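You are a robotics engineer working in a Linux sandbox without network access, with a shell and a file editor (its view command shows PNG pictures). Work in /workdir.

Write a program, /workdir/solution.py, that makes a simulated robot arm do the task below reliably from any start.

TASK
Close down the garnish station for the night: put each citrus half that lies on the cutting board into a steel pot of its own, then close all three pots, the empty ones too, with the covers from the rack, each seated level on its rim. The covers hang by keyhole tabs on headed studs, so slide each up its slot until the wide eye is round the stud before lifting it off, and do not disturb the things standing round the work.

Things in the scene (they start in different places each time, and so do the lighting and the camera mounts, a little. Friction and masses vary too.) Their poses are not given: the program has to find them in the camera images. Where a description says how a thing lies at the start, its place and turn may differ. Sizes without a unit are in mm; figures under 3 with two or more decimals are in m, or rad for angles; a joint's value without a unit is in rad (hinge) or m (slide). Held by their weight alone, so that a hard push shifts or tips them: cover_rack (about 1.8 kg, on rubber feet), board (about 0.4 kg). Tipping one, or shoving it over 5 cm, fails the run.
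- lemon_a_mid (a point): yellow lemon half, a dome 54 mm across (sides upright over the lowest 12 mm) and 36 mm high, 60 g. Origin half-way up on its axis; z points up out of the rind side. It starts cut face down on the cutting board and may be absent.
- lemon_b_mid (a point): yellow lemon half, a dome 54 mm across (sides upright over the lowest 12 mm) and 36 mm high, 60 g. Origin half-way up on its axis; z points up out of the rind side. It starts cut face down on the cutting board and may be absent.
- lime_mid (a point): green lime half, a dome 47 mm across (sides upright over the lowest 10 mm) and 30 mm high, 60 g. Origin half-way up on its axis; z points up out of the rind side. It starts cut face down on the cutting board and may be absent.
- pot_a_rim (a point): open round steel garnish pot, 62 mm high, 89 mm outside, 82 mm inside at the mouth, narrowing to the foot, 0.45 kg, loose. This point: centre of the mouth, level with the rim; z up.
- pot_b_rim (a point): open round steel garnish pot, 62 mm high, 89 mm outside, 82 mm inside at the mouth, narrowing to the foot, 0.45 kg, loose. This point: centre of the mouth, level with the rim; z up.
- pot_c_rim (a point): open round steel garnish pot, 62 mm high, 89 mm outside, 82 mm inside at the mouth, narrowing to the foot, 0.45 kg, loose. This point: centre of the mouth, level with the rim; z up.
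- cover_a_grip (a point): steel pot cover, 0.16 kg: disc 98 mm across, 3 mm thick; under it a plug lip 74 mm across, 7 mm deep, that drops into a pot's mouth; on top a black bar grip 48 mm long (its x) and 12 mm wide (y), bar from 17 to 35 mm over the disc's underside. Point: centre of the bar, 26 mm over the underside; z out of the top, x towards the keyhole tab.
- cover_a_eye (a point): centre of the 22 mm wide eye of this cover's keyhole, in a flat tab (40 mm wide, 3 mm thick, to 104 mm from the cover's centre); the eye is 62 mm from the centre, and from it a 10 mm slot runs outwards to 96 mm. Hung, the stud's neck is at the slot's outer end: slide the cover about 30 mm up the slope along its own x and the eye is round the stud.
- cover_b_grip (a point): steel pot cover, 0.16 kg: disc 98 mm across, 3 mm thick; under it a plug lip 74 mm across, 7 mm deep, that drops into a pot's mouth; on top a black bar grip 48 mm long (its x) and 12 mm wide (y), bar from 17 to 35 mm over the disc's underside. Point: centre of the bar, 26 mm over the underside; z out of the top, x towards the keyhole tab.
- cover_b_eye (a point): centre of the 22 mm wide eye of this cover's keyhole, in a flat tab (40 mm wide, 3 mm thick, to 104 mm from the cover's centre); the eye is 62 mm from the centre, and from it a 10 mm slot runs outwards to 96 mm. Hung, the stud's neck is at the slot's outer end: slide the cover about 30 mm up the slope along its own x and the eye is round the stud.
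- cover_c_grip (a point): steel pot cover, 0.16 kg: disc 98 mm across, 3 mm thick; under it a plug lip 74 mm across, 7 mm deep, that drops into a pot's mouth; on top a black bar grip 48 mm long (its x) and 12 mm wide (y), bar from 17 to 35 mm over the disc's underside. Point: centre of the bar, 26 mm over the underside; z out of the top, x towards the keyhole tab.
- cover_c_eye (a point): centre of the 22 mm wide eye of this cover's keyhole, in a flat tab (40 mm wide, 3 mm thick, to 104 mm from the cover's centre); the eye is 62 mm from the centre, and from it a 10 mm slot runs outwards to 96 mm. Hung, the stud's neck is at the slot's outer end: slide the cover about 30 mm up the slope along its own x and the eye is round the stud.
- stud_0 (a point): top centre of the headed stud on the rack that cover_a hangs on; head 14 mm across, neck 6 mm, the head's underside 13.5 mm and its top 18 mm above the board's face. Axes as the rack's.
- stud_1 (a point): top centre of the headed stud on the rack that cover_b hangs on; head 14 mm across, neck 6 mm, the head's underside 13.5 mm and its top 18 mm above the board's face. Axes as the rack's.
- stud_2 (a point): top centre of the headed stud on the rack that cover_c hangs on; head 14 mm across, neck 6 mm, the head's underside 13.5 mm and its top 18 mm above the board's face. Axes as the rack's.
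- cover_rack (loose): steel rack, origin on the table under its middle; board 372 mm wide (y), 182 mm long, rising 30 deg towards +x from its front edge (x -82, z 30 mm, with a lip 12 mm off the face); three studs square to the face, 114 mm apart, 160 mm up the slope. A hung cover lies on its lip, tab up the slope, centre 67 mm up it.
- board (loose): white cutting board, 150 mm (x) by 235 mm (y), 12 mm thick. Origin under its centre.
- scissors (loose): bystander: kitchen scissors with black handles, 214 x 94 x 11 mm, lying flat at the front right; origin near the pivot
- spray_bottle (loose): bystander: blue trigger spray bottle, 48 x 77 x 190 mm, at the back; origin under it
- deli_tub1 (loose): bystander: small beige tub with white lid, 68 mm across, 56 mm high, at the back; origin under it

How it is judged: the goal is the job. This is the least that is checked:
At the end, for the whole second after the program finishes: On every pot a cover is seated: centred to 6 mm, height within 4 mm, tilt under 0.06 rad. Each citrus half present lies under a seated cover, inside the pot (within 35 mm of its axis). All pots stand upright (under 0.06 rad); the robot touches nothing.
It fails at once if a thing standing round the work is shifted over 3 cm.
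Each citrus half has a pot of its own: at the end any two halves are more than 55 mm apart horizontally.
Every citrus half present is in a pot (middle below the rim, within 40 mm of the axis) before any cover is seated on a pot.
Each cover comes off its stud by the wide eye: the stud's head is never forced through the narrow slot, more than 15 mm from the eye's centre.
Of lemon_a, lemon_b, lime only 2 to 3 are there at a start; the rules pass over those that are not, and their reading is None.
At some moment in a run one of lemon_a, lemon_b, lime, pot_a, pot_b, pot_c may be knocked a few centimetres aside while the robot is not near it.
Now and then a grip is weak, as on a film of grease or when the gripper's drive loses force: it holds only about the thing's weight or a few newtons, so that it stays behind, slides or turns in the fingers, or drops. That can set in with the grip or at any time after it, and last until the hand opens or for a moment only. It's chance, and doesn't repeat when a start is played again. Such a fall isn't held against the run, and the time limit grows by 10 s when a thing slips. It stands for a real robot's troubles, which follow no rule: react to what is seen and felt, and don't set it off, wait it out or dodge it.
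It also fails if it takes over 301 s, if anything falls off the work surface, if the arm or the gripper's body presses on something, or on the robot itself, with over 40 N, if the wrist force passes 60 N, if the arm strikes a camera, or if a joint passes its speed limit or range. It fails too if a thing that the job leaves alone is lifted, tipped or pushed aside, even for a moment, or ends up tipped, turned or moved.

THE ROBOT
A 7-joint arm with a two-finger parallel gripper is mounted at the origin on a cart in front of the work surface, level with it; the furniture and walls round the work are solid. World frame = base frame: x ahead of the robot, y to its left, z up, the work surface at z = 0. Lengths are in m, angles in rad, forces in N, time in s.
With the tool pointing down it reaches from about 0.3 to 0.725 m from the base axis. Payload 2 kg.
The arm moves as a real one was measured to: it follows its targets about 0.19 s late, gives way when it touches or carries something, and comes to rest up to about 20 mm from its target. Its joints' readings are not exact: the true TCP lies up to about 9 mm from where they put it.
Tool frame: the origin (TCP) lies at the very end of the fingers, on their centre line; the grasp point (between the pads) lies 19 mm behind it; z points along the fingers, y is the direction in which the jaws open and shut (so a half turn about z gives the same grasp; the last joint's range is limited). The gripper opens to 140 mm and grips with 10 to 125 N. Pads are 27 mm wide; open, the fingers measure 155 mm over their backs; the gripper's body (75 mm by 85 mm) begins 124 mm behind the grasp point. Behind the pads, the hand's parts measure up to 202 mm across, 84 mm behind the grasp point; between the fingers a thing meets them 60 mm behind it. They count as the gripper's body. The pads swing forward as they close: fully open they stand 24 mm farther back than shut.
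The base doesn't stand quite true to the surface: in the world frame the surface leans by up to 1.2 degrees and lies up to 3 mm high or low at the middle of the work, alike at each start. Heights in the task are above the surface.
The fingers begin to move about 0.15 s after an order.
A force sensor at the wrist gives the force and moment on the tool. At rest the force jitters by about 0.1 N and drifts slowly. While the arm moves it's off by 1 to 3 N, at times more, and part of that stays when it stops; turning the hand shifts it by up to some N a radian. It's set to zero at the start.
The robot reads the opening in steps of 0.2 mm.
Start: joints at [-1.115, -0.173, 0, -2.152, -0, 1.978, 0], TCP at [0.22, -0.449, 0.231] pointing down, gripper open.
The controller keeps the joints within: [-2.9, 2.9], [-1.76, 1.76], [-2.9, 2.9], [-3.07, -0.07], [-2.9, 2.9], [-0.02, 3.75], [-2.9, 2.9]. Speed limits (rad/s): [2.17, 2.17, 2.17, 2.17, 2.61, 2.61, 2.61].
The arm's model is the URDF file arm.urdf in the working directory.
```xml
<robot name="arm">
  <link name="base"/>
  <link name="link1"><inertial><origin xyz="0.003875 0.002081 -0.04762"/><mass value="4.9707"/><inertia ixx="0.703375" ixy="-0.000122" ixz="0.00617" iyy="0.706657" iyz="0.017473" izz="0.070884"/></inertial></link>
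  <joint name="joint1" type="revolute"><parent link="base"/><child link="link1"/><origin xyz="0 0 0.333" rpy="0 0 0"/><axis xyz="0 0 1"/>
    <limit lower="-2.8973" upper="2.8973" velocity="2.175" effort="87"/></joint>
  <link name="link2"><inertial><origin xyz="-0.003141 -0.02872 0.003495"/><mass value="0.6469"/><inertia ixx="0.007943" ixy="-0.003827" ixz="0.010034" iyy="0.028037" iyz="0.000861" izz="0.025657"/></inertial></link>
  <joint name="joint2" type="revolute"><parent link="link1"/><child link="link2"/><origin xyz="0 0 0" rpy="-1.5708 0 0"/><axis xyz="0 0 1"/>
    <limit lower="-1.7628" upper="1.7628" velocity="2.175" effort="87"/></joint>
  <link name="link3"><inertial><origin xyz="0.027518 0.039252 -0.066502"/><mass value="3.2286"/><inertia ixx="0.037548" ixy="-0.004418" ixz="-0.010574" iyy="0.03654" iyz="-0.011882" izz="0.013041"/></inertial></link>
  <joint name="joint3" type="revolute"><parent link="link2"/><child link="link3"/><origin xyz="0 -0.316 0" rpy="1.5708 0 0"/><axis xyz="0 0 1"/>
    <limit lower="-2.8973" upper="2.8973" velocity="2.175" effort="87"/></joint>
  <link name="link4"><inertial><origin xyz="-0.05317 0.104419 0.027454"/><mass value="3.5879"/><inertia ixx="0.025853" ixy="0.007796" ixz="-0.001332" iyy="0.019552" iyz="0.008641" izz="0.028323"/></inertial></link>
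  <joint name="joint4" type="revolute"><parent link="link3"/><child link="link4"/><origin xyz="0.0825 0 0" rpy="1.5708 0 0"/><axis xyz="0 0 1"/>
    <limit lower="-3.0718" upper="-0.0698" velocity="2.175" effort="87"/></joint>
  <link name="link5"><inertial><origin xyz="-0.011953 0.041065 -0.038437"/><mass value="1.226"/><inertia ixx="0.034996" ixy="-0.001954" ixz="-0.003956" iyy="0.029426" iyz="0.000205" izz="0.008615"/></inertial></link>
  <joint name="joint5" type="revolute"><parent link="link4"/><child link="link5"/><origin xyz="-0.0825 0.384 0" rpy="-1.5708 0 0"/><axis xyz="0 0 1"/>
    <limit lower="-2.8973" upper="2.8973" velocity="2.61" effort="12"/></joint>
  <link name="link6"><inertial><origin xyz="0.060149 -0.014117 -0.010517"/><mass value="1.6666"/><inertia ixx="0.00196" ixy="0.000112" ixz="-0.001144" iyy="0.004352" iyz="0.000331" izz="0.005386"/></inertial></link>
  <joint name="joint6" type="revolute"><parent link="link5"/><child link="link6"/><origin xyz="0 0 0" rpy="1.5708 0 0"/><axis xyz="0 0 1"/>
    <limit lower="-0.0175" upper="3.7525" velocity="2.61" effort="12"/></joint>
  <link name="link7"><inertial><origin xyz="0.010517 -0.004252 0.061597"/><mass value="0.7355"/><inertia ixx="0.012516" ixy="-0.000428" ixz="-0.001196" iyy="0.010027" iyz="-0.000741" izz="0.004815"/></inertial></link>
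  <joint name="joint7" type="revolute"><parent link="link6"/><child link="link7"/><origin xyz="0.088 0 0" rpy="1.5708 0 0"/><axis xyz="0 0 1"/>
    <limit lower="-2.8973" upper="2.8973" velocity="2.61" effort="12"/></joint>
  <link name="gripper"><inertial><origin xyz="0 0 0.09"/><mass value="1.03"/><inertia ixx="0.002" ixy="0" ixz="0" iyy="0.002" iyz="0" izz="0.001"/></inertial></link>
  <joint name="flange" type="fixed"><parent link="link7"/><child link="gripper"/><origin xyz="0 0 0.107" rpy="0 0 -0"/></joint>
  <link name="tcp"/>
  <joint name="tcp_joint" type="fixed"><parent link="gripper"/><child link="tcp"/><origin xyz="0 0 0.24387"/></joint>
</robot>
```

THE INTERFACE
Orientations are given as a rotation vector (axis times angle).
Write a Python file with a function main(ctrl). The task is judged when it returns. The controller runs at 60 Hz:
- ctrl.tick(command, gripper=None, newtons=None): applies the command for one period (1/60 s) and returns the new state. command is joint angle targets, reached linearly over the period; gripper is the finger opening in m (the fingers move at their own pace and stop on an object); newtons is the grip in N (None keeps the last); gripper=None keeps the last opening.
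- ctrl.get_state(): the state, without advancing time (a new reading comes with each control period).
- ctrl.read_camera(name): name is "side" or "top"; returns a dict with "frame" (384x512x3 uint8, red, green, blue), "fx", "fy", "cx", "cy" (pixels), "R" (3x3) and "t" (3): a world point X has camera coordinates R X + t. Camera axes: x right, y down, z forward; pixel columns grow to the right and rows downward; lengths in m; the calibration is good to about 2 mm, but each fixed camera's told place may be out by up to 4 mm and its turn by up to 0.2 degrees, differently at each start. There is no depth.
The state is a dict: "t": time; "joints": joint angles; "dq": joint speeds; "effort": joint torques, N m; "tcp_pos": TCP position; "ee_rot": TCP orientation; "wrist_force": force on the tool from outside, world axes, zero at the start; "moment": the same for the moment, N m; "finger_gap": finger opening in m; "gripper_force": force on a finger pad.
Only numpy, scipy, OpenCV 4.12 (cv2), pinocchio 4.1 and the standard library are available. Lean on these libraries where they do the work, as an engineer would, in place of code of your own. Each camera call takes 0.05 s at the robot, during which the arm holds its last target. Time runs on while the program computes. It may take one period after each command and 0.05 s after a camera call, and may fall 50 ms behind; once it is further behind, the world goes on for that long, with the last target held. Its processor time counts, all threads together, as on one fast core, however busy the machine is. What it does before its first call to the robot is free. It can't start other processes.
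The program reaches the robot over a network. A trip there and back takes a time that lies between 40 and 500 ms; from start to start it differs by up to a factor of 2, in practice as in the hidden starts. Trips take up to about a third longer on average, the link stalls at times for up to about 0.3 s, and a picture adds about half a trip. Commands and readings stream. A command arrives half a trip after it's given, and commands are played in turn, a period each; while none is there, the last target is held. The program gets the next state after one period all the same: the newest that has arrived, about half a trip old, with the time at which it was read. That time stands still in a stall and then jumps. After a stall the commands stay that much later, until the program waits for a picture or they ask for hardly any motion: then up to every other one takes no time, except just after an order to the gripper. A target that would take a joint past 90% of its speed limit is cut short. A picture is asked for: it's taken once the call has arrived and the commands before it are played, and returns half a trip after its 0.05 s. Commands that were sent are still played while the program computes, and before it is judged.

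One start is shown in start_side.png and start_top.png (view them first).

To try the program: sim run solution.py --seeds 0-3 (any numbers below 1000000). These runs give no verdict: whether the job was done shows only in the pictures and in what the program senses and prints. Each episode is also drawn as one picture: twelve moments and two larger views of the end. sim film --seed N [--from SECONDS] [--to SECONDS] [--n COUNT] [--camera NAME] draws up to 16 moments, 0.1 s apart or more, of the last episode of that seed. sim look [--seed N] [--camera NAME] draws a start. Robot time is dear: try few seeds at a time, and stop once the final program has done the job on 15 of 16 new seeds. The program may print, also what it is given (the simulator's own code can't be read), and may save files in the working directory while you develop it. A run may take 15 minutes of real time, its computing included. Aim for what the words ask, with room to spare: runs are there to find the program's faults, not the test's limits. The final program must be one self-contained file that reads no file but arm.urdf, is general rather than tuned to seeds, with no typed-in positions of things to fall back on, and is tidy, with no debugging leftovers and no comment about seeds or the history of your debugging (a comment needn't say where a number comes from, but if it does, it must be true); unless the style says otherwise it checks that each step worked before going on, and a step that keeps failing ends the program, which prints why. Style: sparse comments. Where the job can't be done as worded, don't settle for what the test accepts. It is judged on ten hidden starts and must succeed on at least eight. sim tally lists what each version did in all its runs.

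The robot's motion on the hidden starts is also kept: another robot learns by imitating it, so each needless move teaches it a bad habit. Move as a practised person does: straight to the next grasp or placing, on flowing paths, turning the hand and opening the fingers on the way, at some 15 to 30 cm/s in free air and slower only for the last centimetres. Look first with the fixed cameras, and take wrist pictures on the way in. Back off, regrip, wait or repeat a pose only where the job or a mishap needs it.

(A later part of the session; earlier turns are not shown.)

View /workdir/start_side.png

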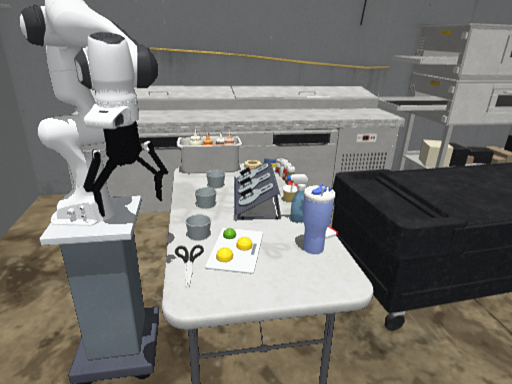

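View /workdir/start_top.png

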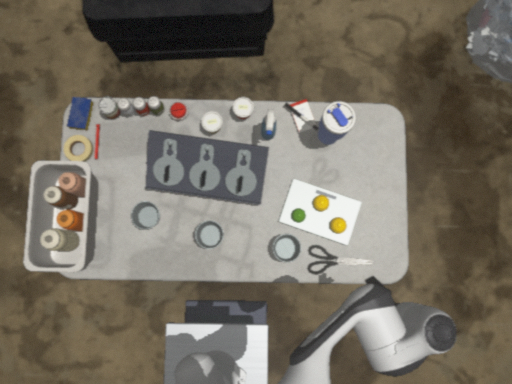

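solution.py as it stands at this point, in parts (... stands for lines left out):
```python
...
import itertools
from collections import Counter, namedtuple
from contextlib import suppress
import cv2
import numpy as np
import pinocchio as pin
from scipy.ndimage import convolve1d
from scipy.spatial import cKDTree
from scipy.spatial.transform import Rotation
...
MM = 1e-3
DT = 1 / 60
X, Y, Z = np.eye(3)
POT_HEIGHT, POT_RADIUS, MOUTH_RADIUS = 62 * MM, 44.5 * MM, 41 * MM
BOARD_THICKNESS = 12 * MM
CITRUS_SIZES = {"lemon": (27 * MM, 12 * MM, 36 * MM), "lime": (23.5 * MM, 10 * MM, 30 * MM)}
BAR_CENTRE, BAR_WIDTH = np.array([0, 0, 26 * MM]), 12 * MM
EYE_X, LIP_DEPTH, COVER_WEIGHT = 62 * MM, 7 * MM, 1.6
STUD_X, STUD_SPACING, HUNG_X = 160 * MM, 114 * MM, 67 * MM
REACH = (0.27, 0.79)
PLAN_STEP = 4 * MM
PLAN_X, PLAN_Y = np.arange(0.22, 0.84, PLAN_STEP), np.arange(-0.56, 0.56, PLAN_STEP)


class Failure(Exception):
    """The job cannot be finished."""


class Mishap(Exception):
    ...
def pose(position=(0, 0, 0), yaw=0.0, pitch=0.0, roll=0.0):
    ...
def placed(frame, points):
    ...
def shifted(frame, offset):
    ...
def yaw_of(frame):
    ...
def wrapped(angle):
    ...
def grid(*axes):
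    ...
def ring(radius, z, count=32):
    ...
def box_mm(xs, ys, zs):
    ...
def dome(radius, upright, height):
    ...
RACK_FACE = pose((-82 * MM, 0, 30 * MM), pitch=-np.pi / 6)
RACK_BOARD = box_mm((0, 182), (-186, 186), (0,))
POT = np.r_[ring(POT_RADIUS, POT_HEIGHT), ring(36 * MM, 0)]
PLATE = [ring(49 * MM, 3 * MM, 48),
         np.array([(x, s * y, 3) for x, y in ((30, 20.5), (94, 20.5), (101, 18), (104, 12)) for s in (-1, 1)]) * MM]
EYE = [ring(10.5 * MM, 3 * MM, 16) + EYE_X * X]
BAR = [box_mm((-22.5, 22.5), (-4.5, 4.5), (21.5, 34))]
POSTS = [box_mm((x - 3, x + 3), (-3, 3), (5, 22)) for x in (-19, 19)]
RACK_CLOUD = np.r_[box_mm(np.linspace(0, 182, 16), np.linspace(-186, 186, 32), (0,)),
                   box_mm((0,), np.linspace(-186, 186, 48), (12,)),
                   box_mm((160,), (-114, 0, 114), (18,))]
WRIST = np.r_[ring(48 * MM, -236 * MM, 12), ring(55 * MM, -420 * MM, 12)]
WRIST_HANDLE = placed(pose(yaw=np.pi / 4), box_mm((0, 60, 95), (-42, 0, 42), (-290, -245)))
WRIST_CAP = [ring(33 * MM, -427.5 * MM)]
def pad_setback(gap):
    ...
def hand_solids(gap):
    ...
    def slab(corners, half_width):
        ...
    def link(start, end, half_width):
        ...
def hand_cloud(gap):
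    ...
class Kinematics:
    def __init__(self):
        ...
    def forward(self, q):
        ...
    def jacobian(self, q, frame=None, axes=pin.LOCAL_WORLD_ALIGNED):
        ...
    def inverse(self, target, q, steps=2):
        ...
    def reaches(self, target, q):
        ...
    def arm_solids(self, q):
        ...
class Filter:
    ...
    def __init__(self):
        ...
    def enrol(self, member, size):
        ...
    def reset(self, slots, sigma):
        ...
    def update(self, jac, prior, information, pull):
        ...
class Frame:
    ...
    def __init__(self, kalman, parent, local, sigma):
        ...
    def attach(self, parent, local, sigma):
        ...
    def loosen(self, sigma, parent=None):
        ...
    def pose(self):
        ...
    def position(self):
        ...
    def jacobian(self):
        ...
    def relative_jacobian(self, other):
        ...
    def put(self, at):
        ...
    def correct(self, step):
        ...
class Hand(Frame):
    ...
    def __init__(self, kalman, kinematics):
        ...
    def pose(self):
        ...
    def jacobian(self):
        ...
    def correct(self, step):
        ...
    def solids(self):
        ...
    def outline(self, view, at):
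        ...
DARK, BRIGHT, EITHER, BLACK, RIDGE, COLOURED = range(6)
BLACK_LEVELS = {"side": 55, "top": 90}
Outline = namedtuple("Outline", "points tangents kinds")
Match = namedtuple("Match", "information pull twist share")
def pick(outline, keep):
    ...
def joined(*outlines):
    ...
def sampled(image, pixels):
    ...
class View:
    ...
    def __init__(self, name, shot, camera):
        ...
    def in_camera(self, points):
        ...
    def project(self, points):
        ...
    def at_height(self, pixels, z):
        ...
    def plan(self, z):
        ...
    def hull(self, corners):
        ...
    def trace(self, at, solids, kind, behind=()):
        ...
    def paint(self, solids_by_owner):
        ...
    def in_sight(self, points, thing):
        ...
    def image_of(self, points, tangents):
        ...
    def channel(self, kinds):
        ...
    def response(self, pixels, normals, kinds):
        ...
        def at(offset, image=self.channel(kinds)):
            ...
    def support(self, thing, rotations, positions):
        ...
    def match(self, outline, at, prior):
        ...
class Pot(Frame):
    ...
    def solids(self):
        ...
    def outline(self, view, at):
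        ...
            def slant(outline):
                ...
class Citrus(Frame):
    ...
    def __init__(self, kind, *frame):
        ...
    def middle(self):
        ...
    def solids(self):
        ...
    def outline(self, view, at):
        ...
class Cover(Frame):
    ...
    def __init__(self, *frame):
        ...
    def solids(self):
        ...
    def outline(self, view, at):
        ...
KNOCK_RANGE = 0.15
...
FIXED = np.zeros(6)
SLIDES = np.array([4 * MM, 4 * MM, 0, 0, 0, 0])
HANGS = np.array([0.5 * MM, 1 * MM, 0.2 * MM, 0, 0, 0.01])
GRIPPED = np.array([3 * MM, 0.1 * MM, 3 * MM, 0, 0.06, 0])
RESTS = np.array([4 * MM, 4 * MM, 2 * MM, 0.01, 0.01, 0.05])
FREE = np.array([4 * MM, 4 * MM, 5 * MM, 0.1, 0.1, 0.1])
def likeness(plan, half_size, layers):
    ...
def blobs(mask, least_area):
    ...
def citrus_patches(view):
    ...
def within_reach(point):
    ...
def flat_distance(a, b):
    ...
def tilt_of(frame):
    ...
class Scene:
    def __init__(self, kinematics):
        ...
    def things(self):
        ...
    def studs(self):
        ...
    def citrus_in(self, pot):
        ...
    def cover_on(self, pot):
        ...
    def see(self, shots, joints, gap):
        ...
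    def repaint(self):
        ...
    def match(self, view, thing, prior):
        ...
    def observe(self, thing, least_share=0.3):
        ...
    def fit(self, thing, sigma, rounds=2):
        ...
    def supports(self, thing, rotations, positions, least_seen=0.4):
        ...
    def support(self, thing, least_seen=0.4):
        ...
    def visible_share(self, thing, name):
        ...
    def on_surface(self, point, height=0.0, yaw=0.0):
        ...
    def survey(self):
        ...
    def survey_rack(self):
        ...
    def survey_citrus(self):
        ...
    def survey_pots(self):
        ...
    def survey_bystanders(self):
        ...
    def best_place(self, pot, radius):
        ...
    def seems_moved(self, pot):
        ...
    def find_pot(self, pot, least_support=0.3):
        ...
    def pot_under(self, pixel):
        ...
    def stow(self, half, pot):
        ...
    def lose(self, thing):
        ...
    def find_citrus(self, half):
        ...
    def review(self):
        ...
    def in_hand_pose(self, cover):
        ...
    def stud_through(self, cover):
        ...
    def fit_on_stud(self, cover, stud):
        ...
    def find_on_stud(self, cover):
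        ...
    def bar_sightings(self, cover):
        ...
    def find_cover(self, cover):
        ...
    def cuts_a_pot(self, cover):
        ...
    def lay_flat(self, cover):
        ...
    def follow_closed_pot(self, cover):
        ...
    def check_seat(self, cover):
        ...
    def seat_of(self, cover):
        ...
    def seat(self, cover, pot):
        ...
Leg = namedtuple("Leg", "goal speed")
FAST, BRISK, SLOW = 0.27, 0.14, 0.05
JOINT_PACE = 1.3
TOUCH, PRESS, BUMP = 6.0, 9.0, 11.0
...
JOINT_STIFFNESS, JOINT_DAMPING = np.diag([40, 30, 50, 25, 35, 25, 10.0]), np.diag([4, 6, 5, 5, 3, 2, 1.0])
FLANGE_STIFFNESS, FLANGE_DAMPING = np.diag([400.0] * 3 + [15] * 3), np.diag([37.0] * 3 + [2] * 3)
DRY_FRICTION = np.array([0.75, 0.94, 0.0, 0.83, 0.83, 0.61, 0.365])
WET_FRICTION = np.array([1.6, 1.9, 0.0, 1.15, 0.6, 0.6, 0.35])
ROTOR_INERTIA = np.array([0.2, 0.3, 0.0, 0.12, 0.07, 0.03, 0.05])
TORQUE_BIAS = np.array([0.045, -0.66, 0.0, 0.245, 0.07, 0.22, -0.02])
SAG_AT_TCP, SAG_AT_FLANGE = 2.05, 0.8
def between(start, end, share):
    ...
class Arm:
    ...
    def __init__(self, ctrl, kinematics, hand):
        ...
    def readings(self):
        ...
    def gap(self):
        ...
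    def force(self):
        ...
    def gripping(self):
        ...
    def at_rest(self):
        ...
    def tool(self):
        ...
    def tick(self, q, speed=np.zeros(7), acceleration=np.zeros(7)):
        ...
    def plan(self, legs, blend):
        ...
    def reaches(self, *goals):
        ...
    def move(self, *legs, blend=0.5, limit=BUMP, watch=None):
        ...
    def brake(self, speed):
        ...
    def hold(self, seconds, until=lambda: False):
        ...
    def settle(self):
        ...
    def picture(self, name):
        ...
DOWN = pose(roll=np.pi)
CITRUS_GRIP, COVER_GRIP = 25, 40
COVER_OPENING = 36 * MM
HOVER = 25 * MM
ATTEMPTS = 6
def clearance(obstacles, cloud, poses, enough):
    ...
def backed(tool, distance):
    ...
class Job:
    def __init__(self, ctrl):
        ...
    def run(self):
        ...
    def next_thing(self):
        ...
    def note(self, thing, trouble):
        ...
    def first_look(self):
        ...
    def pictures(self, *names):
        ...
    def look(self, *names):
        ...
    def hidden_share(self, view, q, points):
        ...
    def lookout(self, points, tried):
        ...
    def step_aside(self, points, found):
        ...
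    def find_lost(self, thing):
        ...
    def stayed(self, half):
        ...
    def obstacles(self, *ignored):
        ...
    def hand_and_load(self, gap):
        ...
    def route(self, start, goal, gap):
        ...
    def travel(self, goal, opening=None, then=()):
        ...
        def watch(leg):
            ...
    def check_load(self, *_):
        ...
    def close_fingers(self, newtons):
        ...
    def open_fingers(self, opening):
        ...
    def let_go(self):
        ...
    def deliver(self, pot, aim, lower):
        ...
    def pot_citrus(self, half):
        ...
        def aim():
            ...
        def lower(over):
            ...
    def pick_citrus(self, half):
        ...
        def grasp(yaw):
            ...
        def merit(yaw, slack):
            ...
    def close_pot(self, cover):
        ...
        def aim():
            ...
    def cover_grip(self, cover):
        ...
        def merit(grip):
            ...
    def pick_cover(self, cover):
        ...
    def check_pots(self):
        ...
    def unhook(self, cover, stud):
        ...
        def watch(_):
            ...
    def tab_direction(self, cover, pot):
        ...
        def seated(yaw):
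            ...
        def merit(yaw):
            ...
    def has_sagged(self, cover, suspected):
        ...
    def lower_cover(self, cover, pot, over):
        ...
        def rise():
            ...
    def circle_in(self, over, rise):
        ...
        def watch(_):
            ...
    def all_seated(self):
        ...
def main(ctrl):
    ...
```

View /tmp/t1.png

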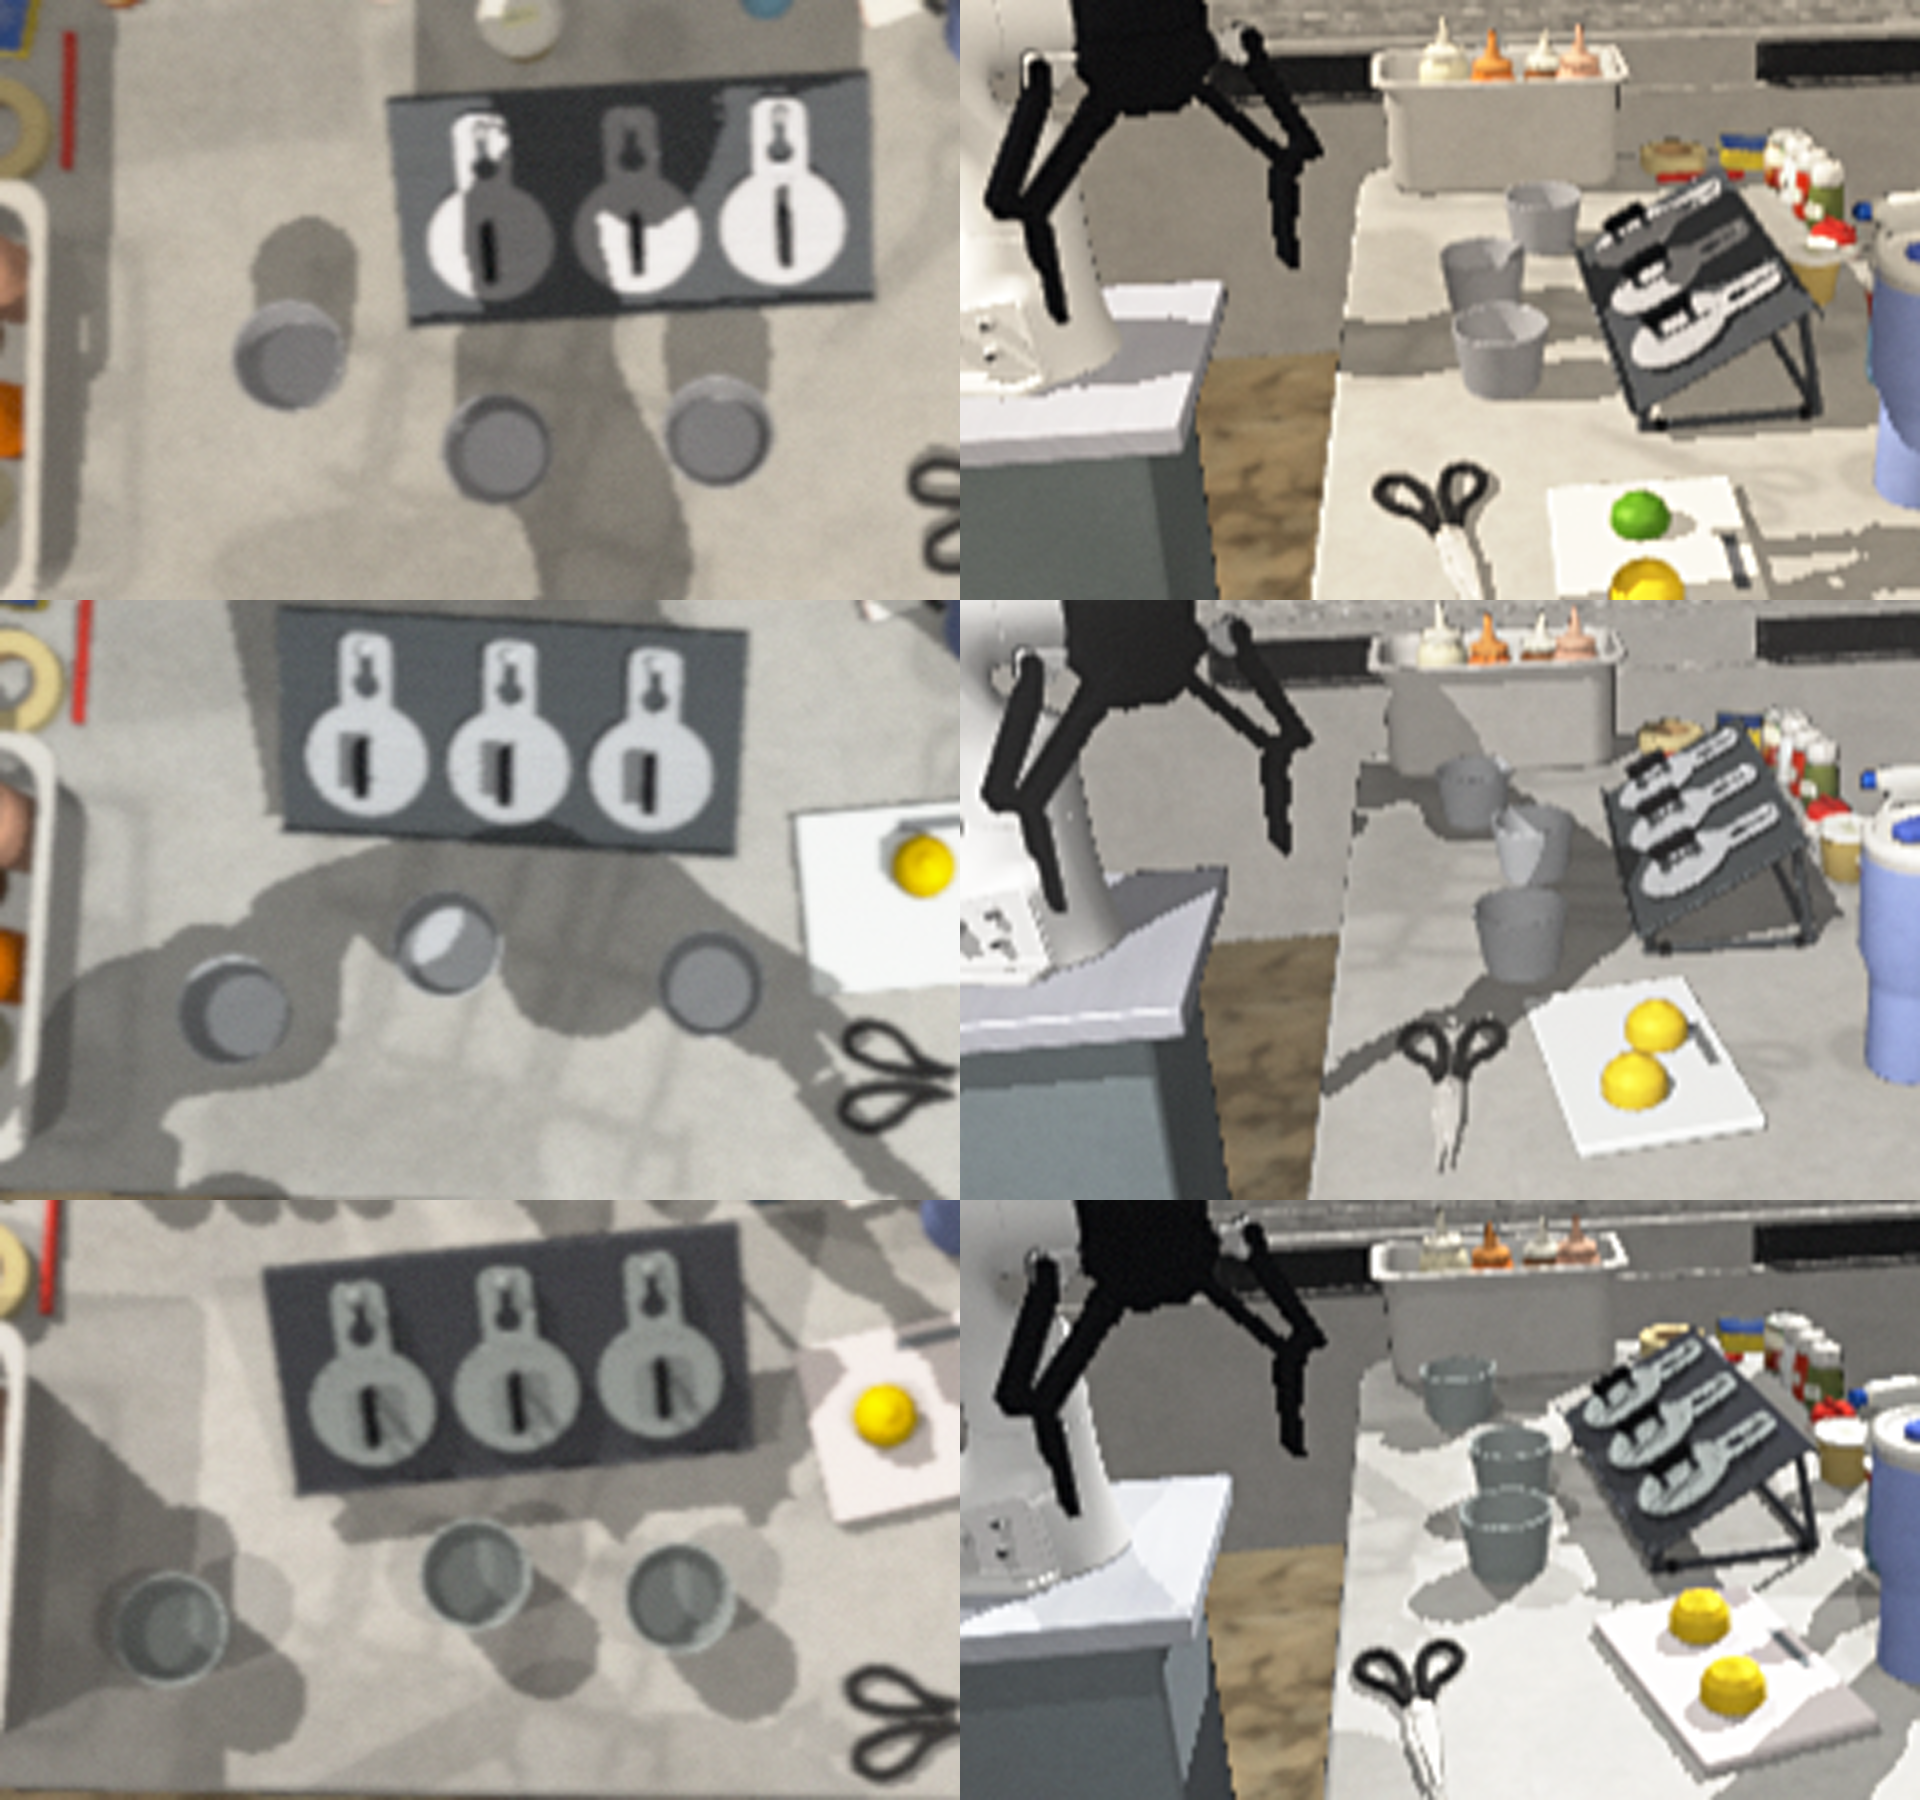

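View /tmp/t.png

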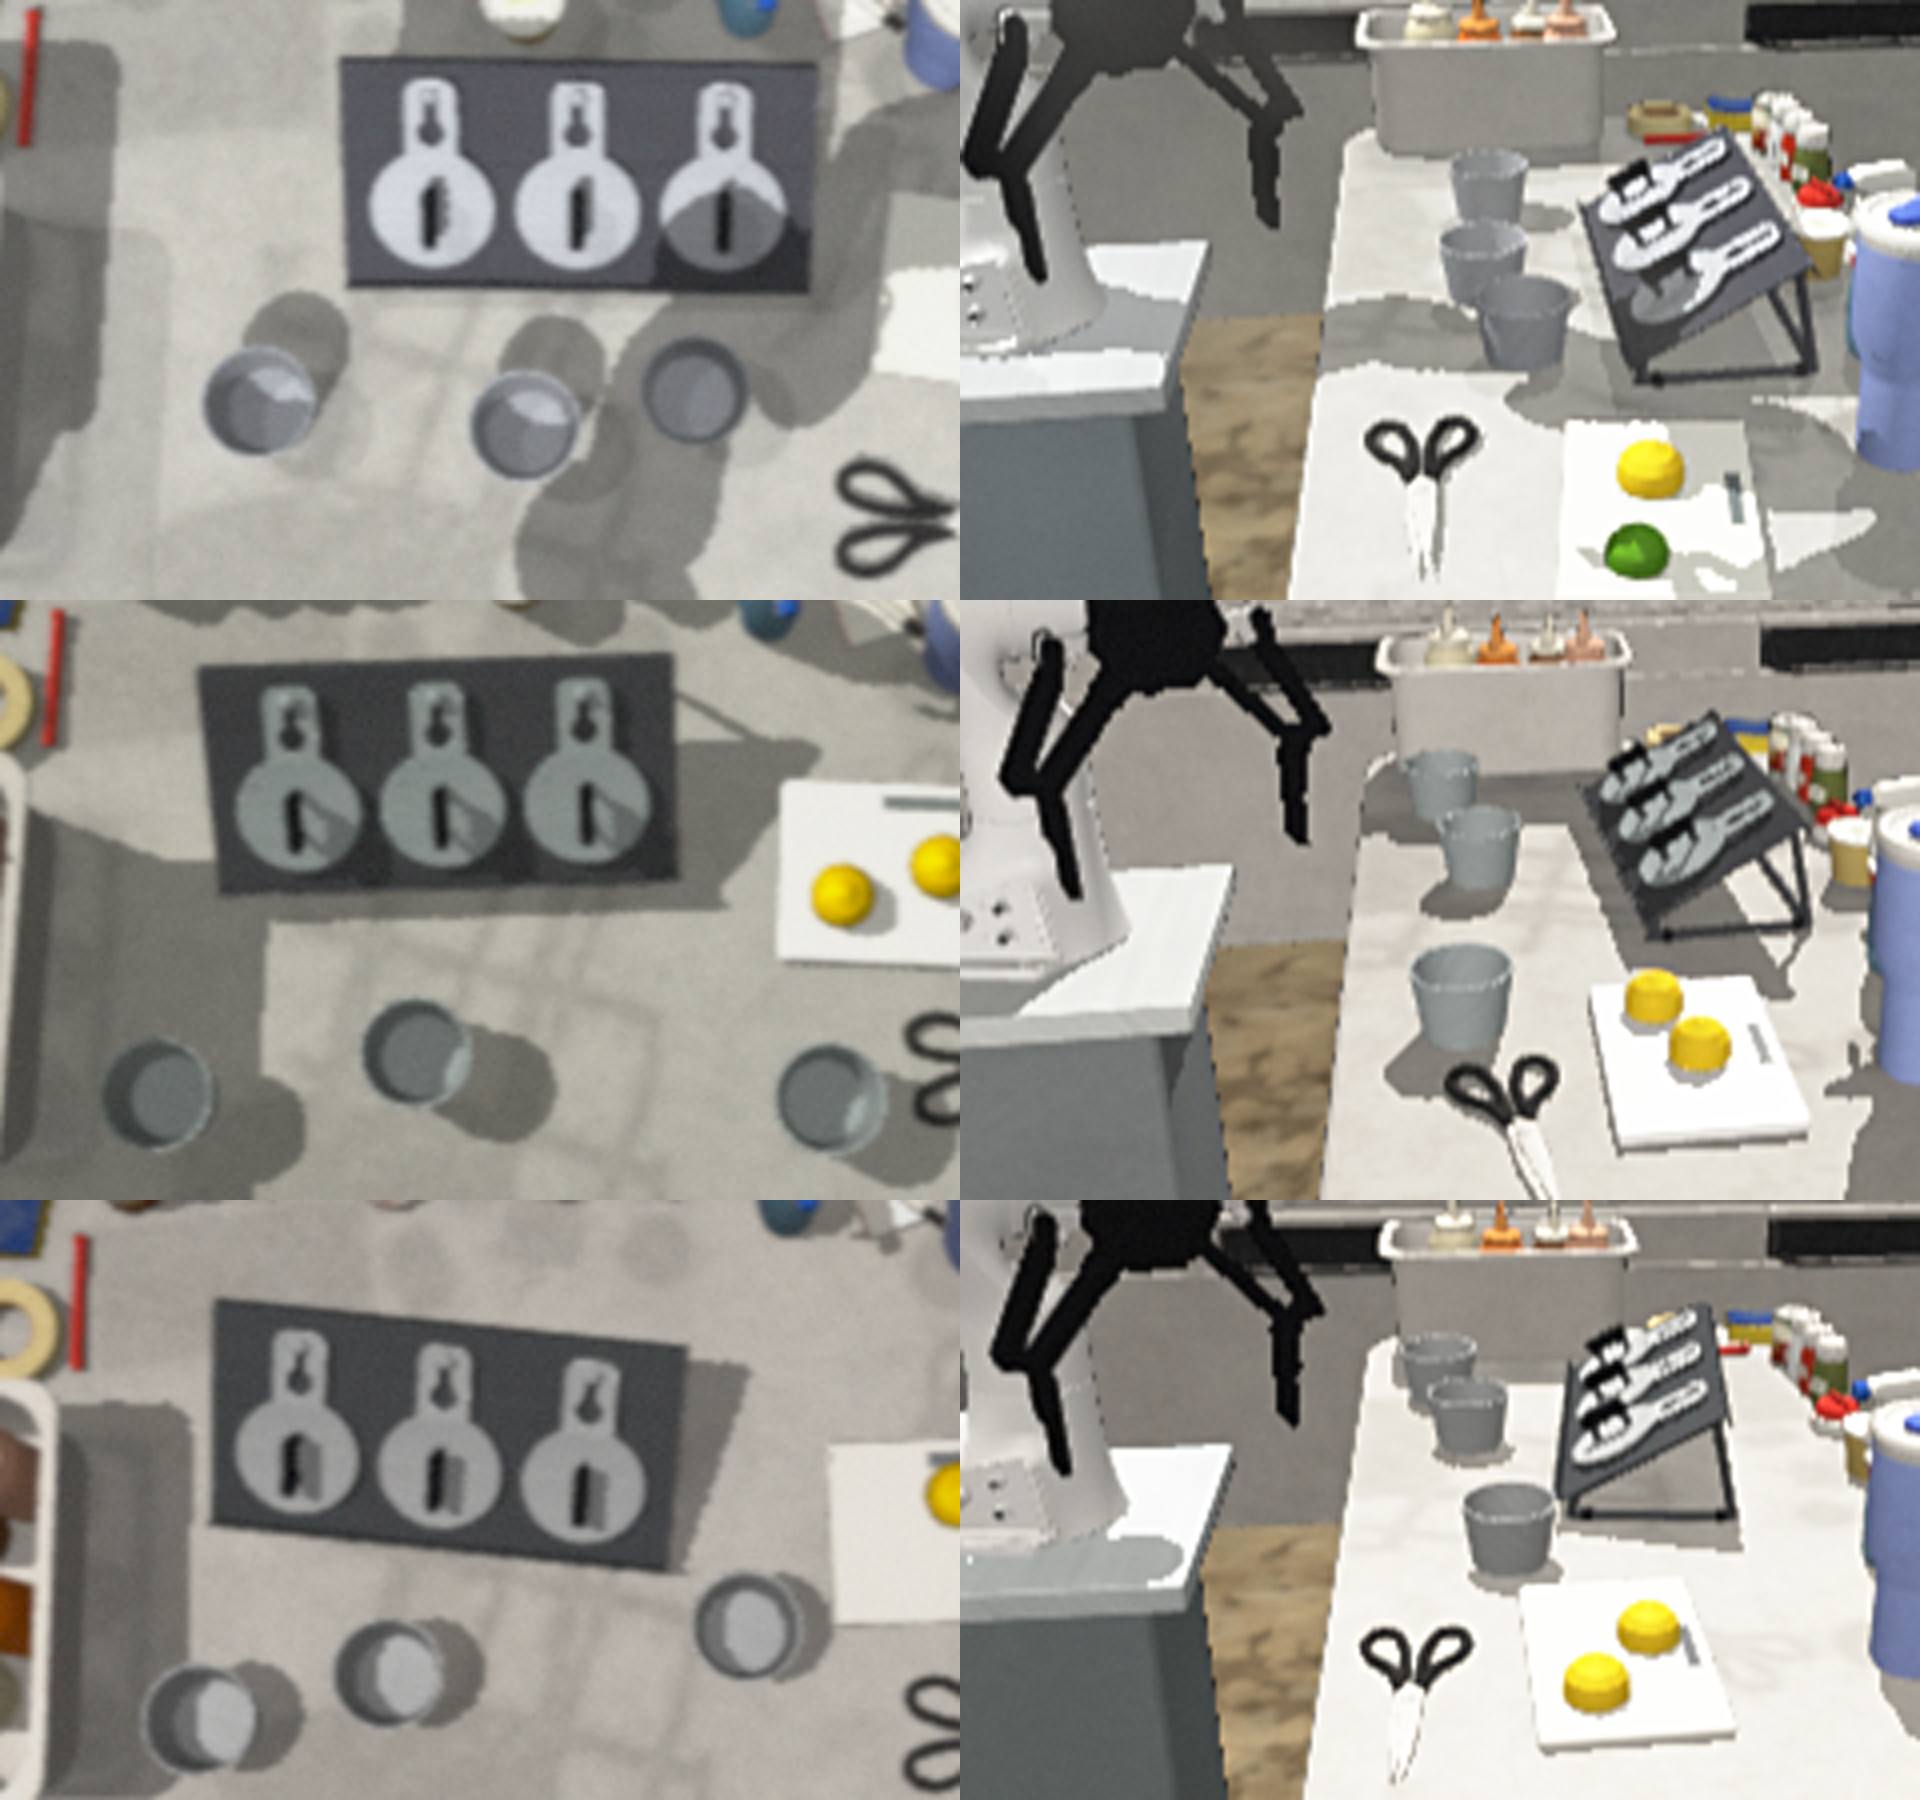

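```bash
cd /workdir && cat > dev/chroma.py <<'E'
import sys,glob,pickle,cv2,numpy as np
F=sorted(glob.glob('dev/data/cap_*.pkl'));R=[]
def ch(f):
    f=cv2.GaussianBlur(f.astype(np.float32),(0,0),.7)+10;L=np.log(f);L-=L.mean(2,keepdims=True);L-=np.median(L.reshape(-1,3),0)
    return np.clip(128+L*1500,0,255).astype(np.uint8)
for i in map(int,sys.argv[1:]):
    d=dict(pickle.load(open(F[i],'rb'))['pics'][:2])
    a=cv2.resize(ch(d['top']['frame'][130:280,90:330,::-1]),None,fx=2,fy=2,interpolation=cv2.INTER_CUBIC)
    b=cv2.resize(ch(d['side']['frame'][130:280,80:320,::-1]),None,fx=2,fy=2,interpolation=cv2.INTER_CUBIC)
    R.append(np.hstack([a,b]))
cv2.imwrite('/tmp/t.png',np.vstack([np.hstack(R[i:i+2]) for i in range(0,len(R),2)]))
E
python dev/chroma.py 19 25 31 13 18 20 0 1 2 3 4 5
```

View /tmp/t.png

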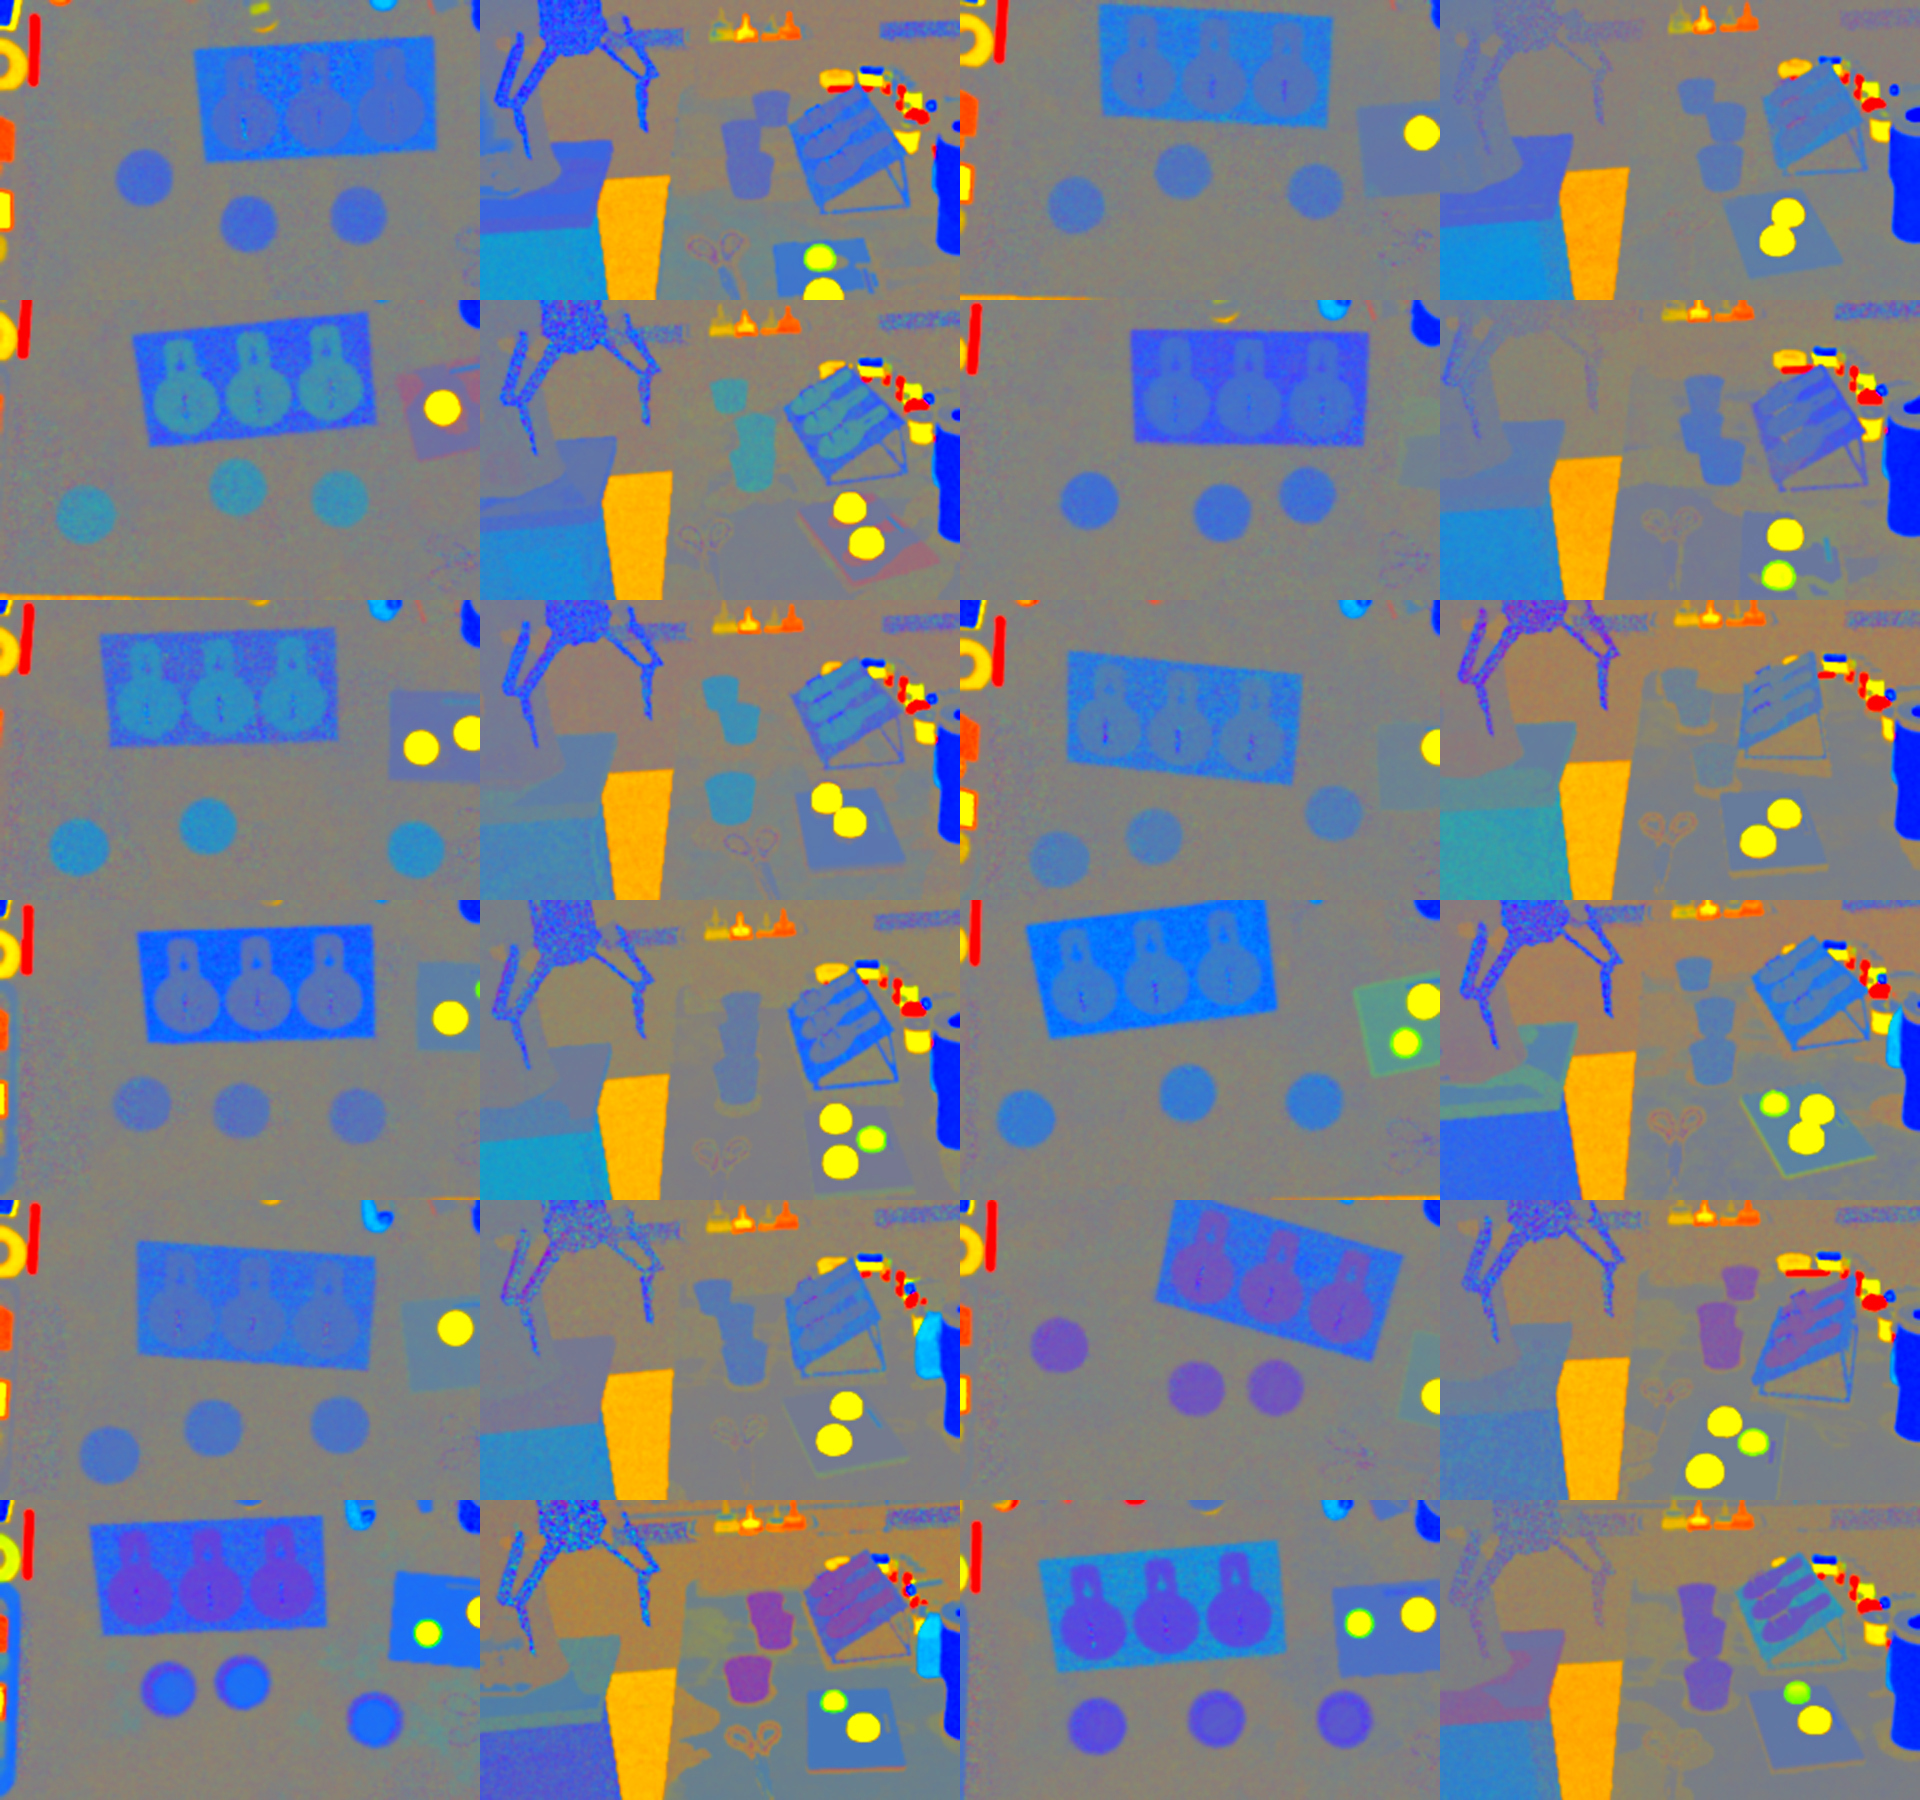

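```bash
cd /workdir && sed -i 's/PLAN_X, PLAN_Y = np.arange(0.22, 0.84, PLAN_STEP)/PLAN_X, PLAN_Y = np.arange(0.22, 0.94, PLAN_STEP)/' solution.py && cat > dev/ch2.py <<'E'
import sys,glob,pickle,time;sys.path.insert(0,'/workdir')
from solution import *
np.set_printoptions(precision=1,suppress=True,linewidth=190)
for i,f in enumerate(sorted(glob.glob('dev/data/cap_*.pkl'))):
    d=pickle.load(open(f,'rb'));sc=Scene(Kinematics())
    try:
        sc.see(dict(d['pics'][:2]),d['s']['joints'],d['s']['finger_gap']);sc.survey()
    except Mishap as e: print('FAIL',e);continue
    out=f'{i:2d} rack {sc.rack.position[:2].round(2)*100}'
    for n,v in sc.views.items():
        tab=sampled(v.rgb,v.project(grid(np.arange(.32,.56,.004),np.arange(-.3,.35,.004),(0,)))[None])[0]
        L=np.log(tab+1);c=np.median(L-L.mean(1,keepdims=True),0)
        p=sc.pots[0];st=sampled(v.rgb,v.project(placed(p.pose,ring(.036 if n=='top' else .02,.06)))[None])[0]
        S=np.log(st+1);s=np.median(S-S.mean(1,keepdims=True),0)-c
        k=np.exp(-c);t=v.rgb@(k*(-.5,-.5,1)).astype(np.float32);noise=1.48*np.median(np.abs(t-cv2.GaussianBlur(t,(0,0),3)))
        out+=f' | {n} tab {np.median(tab,0)} steel B-R {100*(s[2]-s[0]):.1f} B-G {100*(s[2]-s[1]):.1f} lin {np.median(st@(k*(-.5,-.5,1))):.1f} noise {noise:.1f}'
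    print(out)
E
python dev/ch2.py
```

```text
 0 rack [63.  2.] | top tab [194.1 188.8 178.6] steel B-R 6.8 B-G 4.9 lin 6.0 noise 1.9 | side tab [230.1 229.  223.4] steel B-R 4.1 B-G 2.4 lin 4.7 noise 1.3
 1 rack [65. 11.] | top tab [180.5 174.3 160.5] steel B-R 10.7 B-G 6.0 lin 7.1 noise 1.9 | side tab [219.4 210.9 194.7] steel B-R 6.0 B-G 3.7 lin 7.7 noise 1.5
 2 rack [61.  4.] | top tab [187.6 184.4 176.5] steel B-R 8.1 B-G 5.6 lin 8.0 noise 1.8 | side tab [220.2 218.6 211.8] steel B-R 5.9 B-G 3.7 lin 5.9 noise 1.3
 3 rack [64. -7.] | top tab [187.8 183.5 179.2] steel B-R 5.7 B-G 7.5 lin 7.1 noise 1.8 | side tab [229.3 226.8 218.5] steel B-R 2.9 B-G 5.5 lin 5.1 noise 1.3
 4 rack [65.  9.] | top tab [211.6 202.6 189.5] steel B-R 11.6 B-G 11.2 lin 10.0 noise 1.9 | side tab [236.6 229.9 216.7] steel B-R 1.1 B-G 6.0 lin 4.1 noise 1.5
 5 rack [62.  9.] | top tab [211.3 207.8 199.1] steel B-R 9.5 B-G 10.6 lin 10.0 noise 1.9 | side tab [219.  215.1 204.1] steel B-R 4.8 B-G 6.5 lin 7.3 noise 1.3
 6 rack [65. -2.] | top tab [180.4 177.3 174.1] steel B-R 4.9 B-G 5.5 lin 5.7 noise 1.8 | side tab [218.8 216.7 213.4] steel B-R 6.1 B-G 8.3 lin 10.6 noise 1.2
 7 rack [65. 10.] | top tab [175.4 172.1 165.4] steel B-R 6.2 B-G 2.5 lin 3.3 noise 1.9 | side tab [232.  231.5 225.8] steel B-R 3.8 B-G 0.7 lin 2.4 noise 1.2
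 8 rack [63.  5.] | top tab [188.4 186.5 181.8] steel B-R 7.7 B-G 5.4 lin 7.2 noise 1.7 | side tab [223.5 220.3 211.2] steel B-R 3.8 B-G 3.0 lin 4.5 noise 1.2
 9 rack [66.  5.] | top tab [205.4 199.7 192.9] steel B-R 7.7 B-G 3.5 lin 5.8 noise 1.8 | side tab [235.4 233.8 227.6] steel B-R 3.4 B-G 0.1 lin 2.4 noise 1.3
10 rack [62. -4.] | top tab [202.5 201.3 194.7] steel B-R 4.3 B-G 2.0 lin 3.3 noise 1.8 | side tab [228.8 228.5 225.5] steel B-R 3.5 B-G 1.4 lin 2.5 noise 1.2
11 rack [61. 16.] | top tab [203.1 195.1 182.5] steel B-R 3.8 B-G 3.7 lin 4.3 noise 1.8 | side tab [231.9 227.1 212.2] steel B-R -0.7 B-G 1.2 lin 0.1 noise 1.4
12 rack [63.  3.] | top tab [187.3 186.1 180.5] steel B-R 7.7 B-G 5.3 lin 7.2 noise 1.8 | side tab [220.5 219.5 210.5] steel B-R 5.4 B-G 3.2 lin 6.5 noise 1.3
13 rack [64. -5.] | top tab [179.9 177.8 171. ] steel B-R 10.0 B-G 6.8 lin 7.9 noise 1.8 | side tab [163.1 162.3 159.6] steel B-R 7.7 B-G 5.2 lin 8.7 noise 1.3
14 rack [61. 16.] | top tab [200.6 198.1 189.1] steel B-R 7.2 B-G 2.0 lin 4.5 noise 1.8 | side tab [230.1 228.1 219.7] steel B-R 4.4 B-G -0.4 lin 1.8 noise 1.3
15 rack [60.  9.] | top tab [176.6 173.2 168.6] steel B-R 10.6 B-G 6.2 lin 8.5 noise 1.9 | side tab [192.  189.5 179. ] steel B-R 8.2 B-G 4.3 lin 9.3 noise 1.3
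16 rack [63. -2.] | top tab [169.3 170.  162.7] steel B-R 7.9 B-G 6.4 lin 6.7 noise 1.8 | side tab [226.3 224.  217.1] steel B-R 5.3 B-G 4.4 lin 6.9 noise 1.3
17 rack [65.  9.] | top tab [188.9 187.  181.2] steel B-R 11.2 B-G 7.3 lin 10.8 noise 1.8 | side tab [236.9 234.5 228.5] steel B-R 8.2 B-G 6.1 lin 9.4 noise 1.3
18 rack [64.  7.] | top tab [163.4 160.7 150. ] steel B-R 10.8 B-G 3.8 lin 6.0 noise 1.8 | side tab [154.4 158.4 153.3] steel B-R 9.0 B-G 3.2 lin 9.4 noise 1.3
19 rack [62. -6.] | top tab [177.1 169.4 155.8] steel B-R 9.4 B-G 7.0 lin 8.0 noise 1.9 | side tab [180.2 171.8 162. ] steel B-R 5.7 B-G 5.0 lin 7.8 noise 1.4
20 rack [60.  9.] | top tab [169.6 164.5 157.6] steel B-R 7.1 B-G 3.9 lin 5.4 noise 1.8 | side tab [226.1 221.  207.4] steel B-R 1.7 B-G 0.6 lin 1.6 noise 1.4
21 rack [60.  6.] | top tab [185.1 182.5 177.9] steel B-R 5.6 B-G 4.5 lin 5.3 noise 1.8 | side tab [227.4 227.5 221.1] steel B-R 7.0 B-G 4.8 lin 7.2 noise 1.2
22 rack [62. 12.] | top tab [192.3 191.  186.2] steel B-R 6.4 B-G 5.4 lin 6.2 noise 1.8 | side tab [216.4 214.1 205.3] steel B-R 5.4 B-G 4.6 lin 5.3 noise 1.2
23 rack [64.  3.] | top tab [196.9 191.4 182.4] steel B-R 6.3 B-G 4.3 lin 5.2 noise 1.9 | side tab [231.  228.4 220.1] steel B-R 0.9 B-G 0.9 lin 1.3 noise 1.3
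24 rack [60.  9.] | top tab [202.5 197.1 185.9] steel B-R 6.1 B-G 4.4 lin 4.9 noise 1.8 | side tab [218.4 215.9 205.5] steel B-R 2.5 B-G 2.7 lin 4.0 noise 1.3
FAIL the rack with its three covers was not found
26 rack [64.  6.] | top tab [192.6 192.6 188.8] steel B-R 6.9 B-G 6.8 lin 8.0 noise 1.8 | side tab [231.4 230.7 226.8] steel B-R 7.2 B-G 8.0 lin 9.2 noise 1.3
27 rack [64. 10.] | top tab [175.6 172.6 167.6] steel B-R 9.1 B-G 6.2 lin 6.6 noise 1.8 | side tab [231.5 230.4 225.2] steel B-R 6.2 B-G 4.1 lin 6.1 noise 1.3
28 rack [60. -8.] | top tab [205.3 203.9 198.2] steel B-R 6.9 B-G 4.8 lin 6.3 noise 1.8 | side tab [217.9 217.4 212. ] steel B-R 4.3 B-G 2.6 lin 4.7 noise 1.2
29 rack [64.  5.] | top tab [178.4 177.8 174.1] steel B-R 5.1 B-G 3.5 lin 4.4 noise 1.7 | side tab [221.3 218.9 210.8] steel B-R 4.0 B-G 2.7 lin 4.0 noise 1.2
30 rack [62.  4.] | top tab [172.8 169.8 161.3] steel B-R 7.0 B-G 2.0 lin 5.0 noise 1.8 | side tab [227.4 223.  209.6] steel B-R 3.6 B-G -1.0 lin 1.3 noise 1.4
31 rack [63.  2.] | top tab [163.9 159.9 151.3] steel B-R 7.4 B-G 2.0 lin 4.7 noise 1.8 | side tab [161.4 159.4 153.4] steel B-R 6.8 B-G 1.1 lin 4.5 noise 1.3
```

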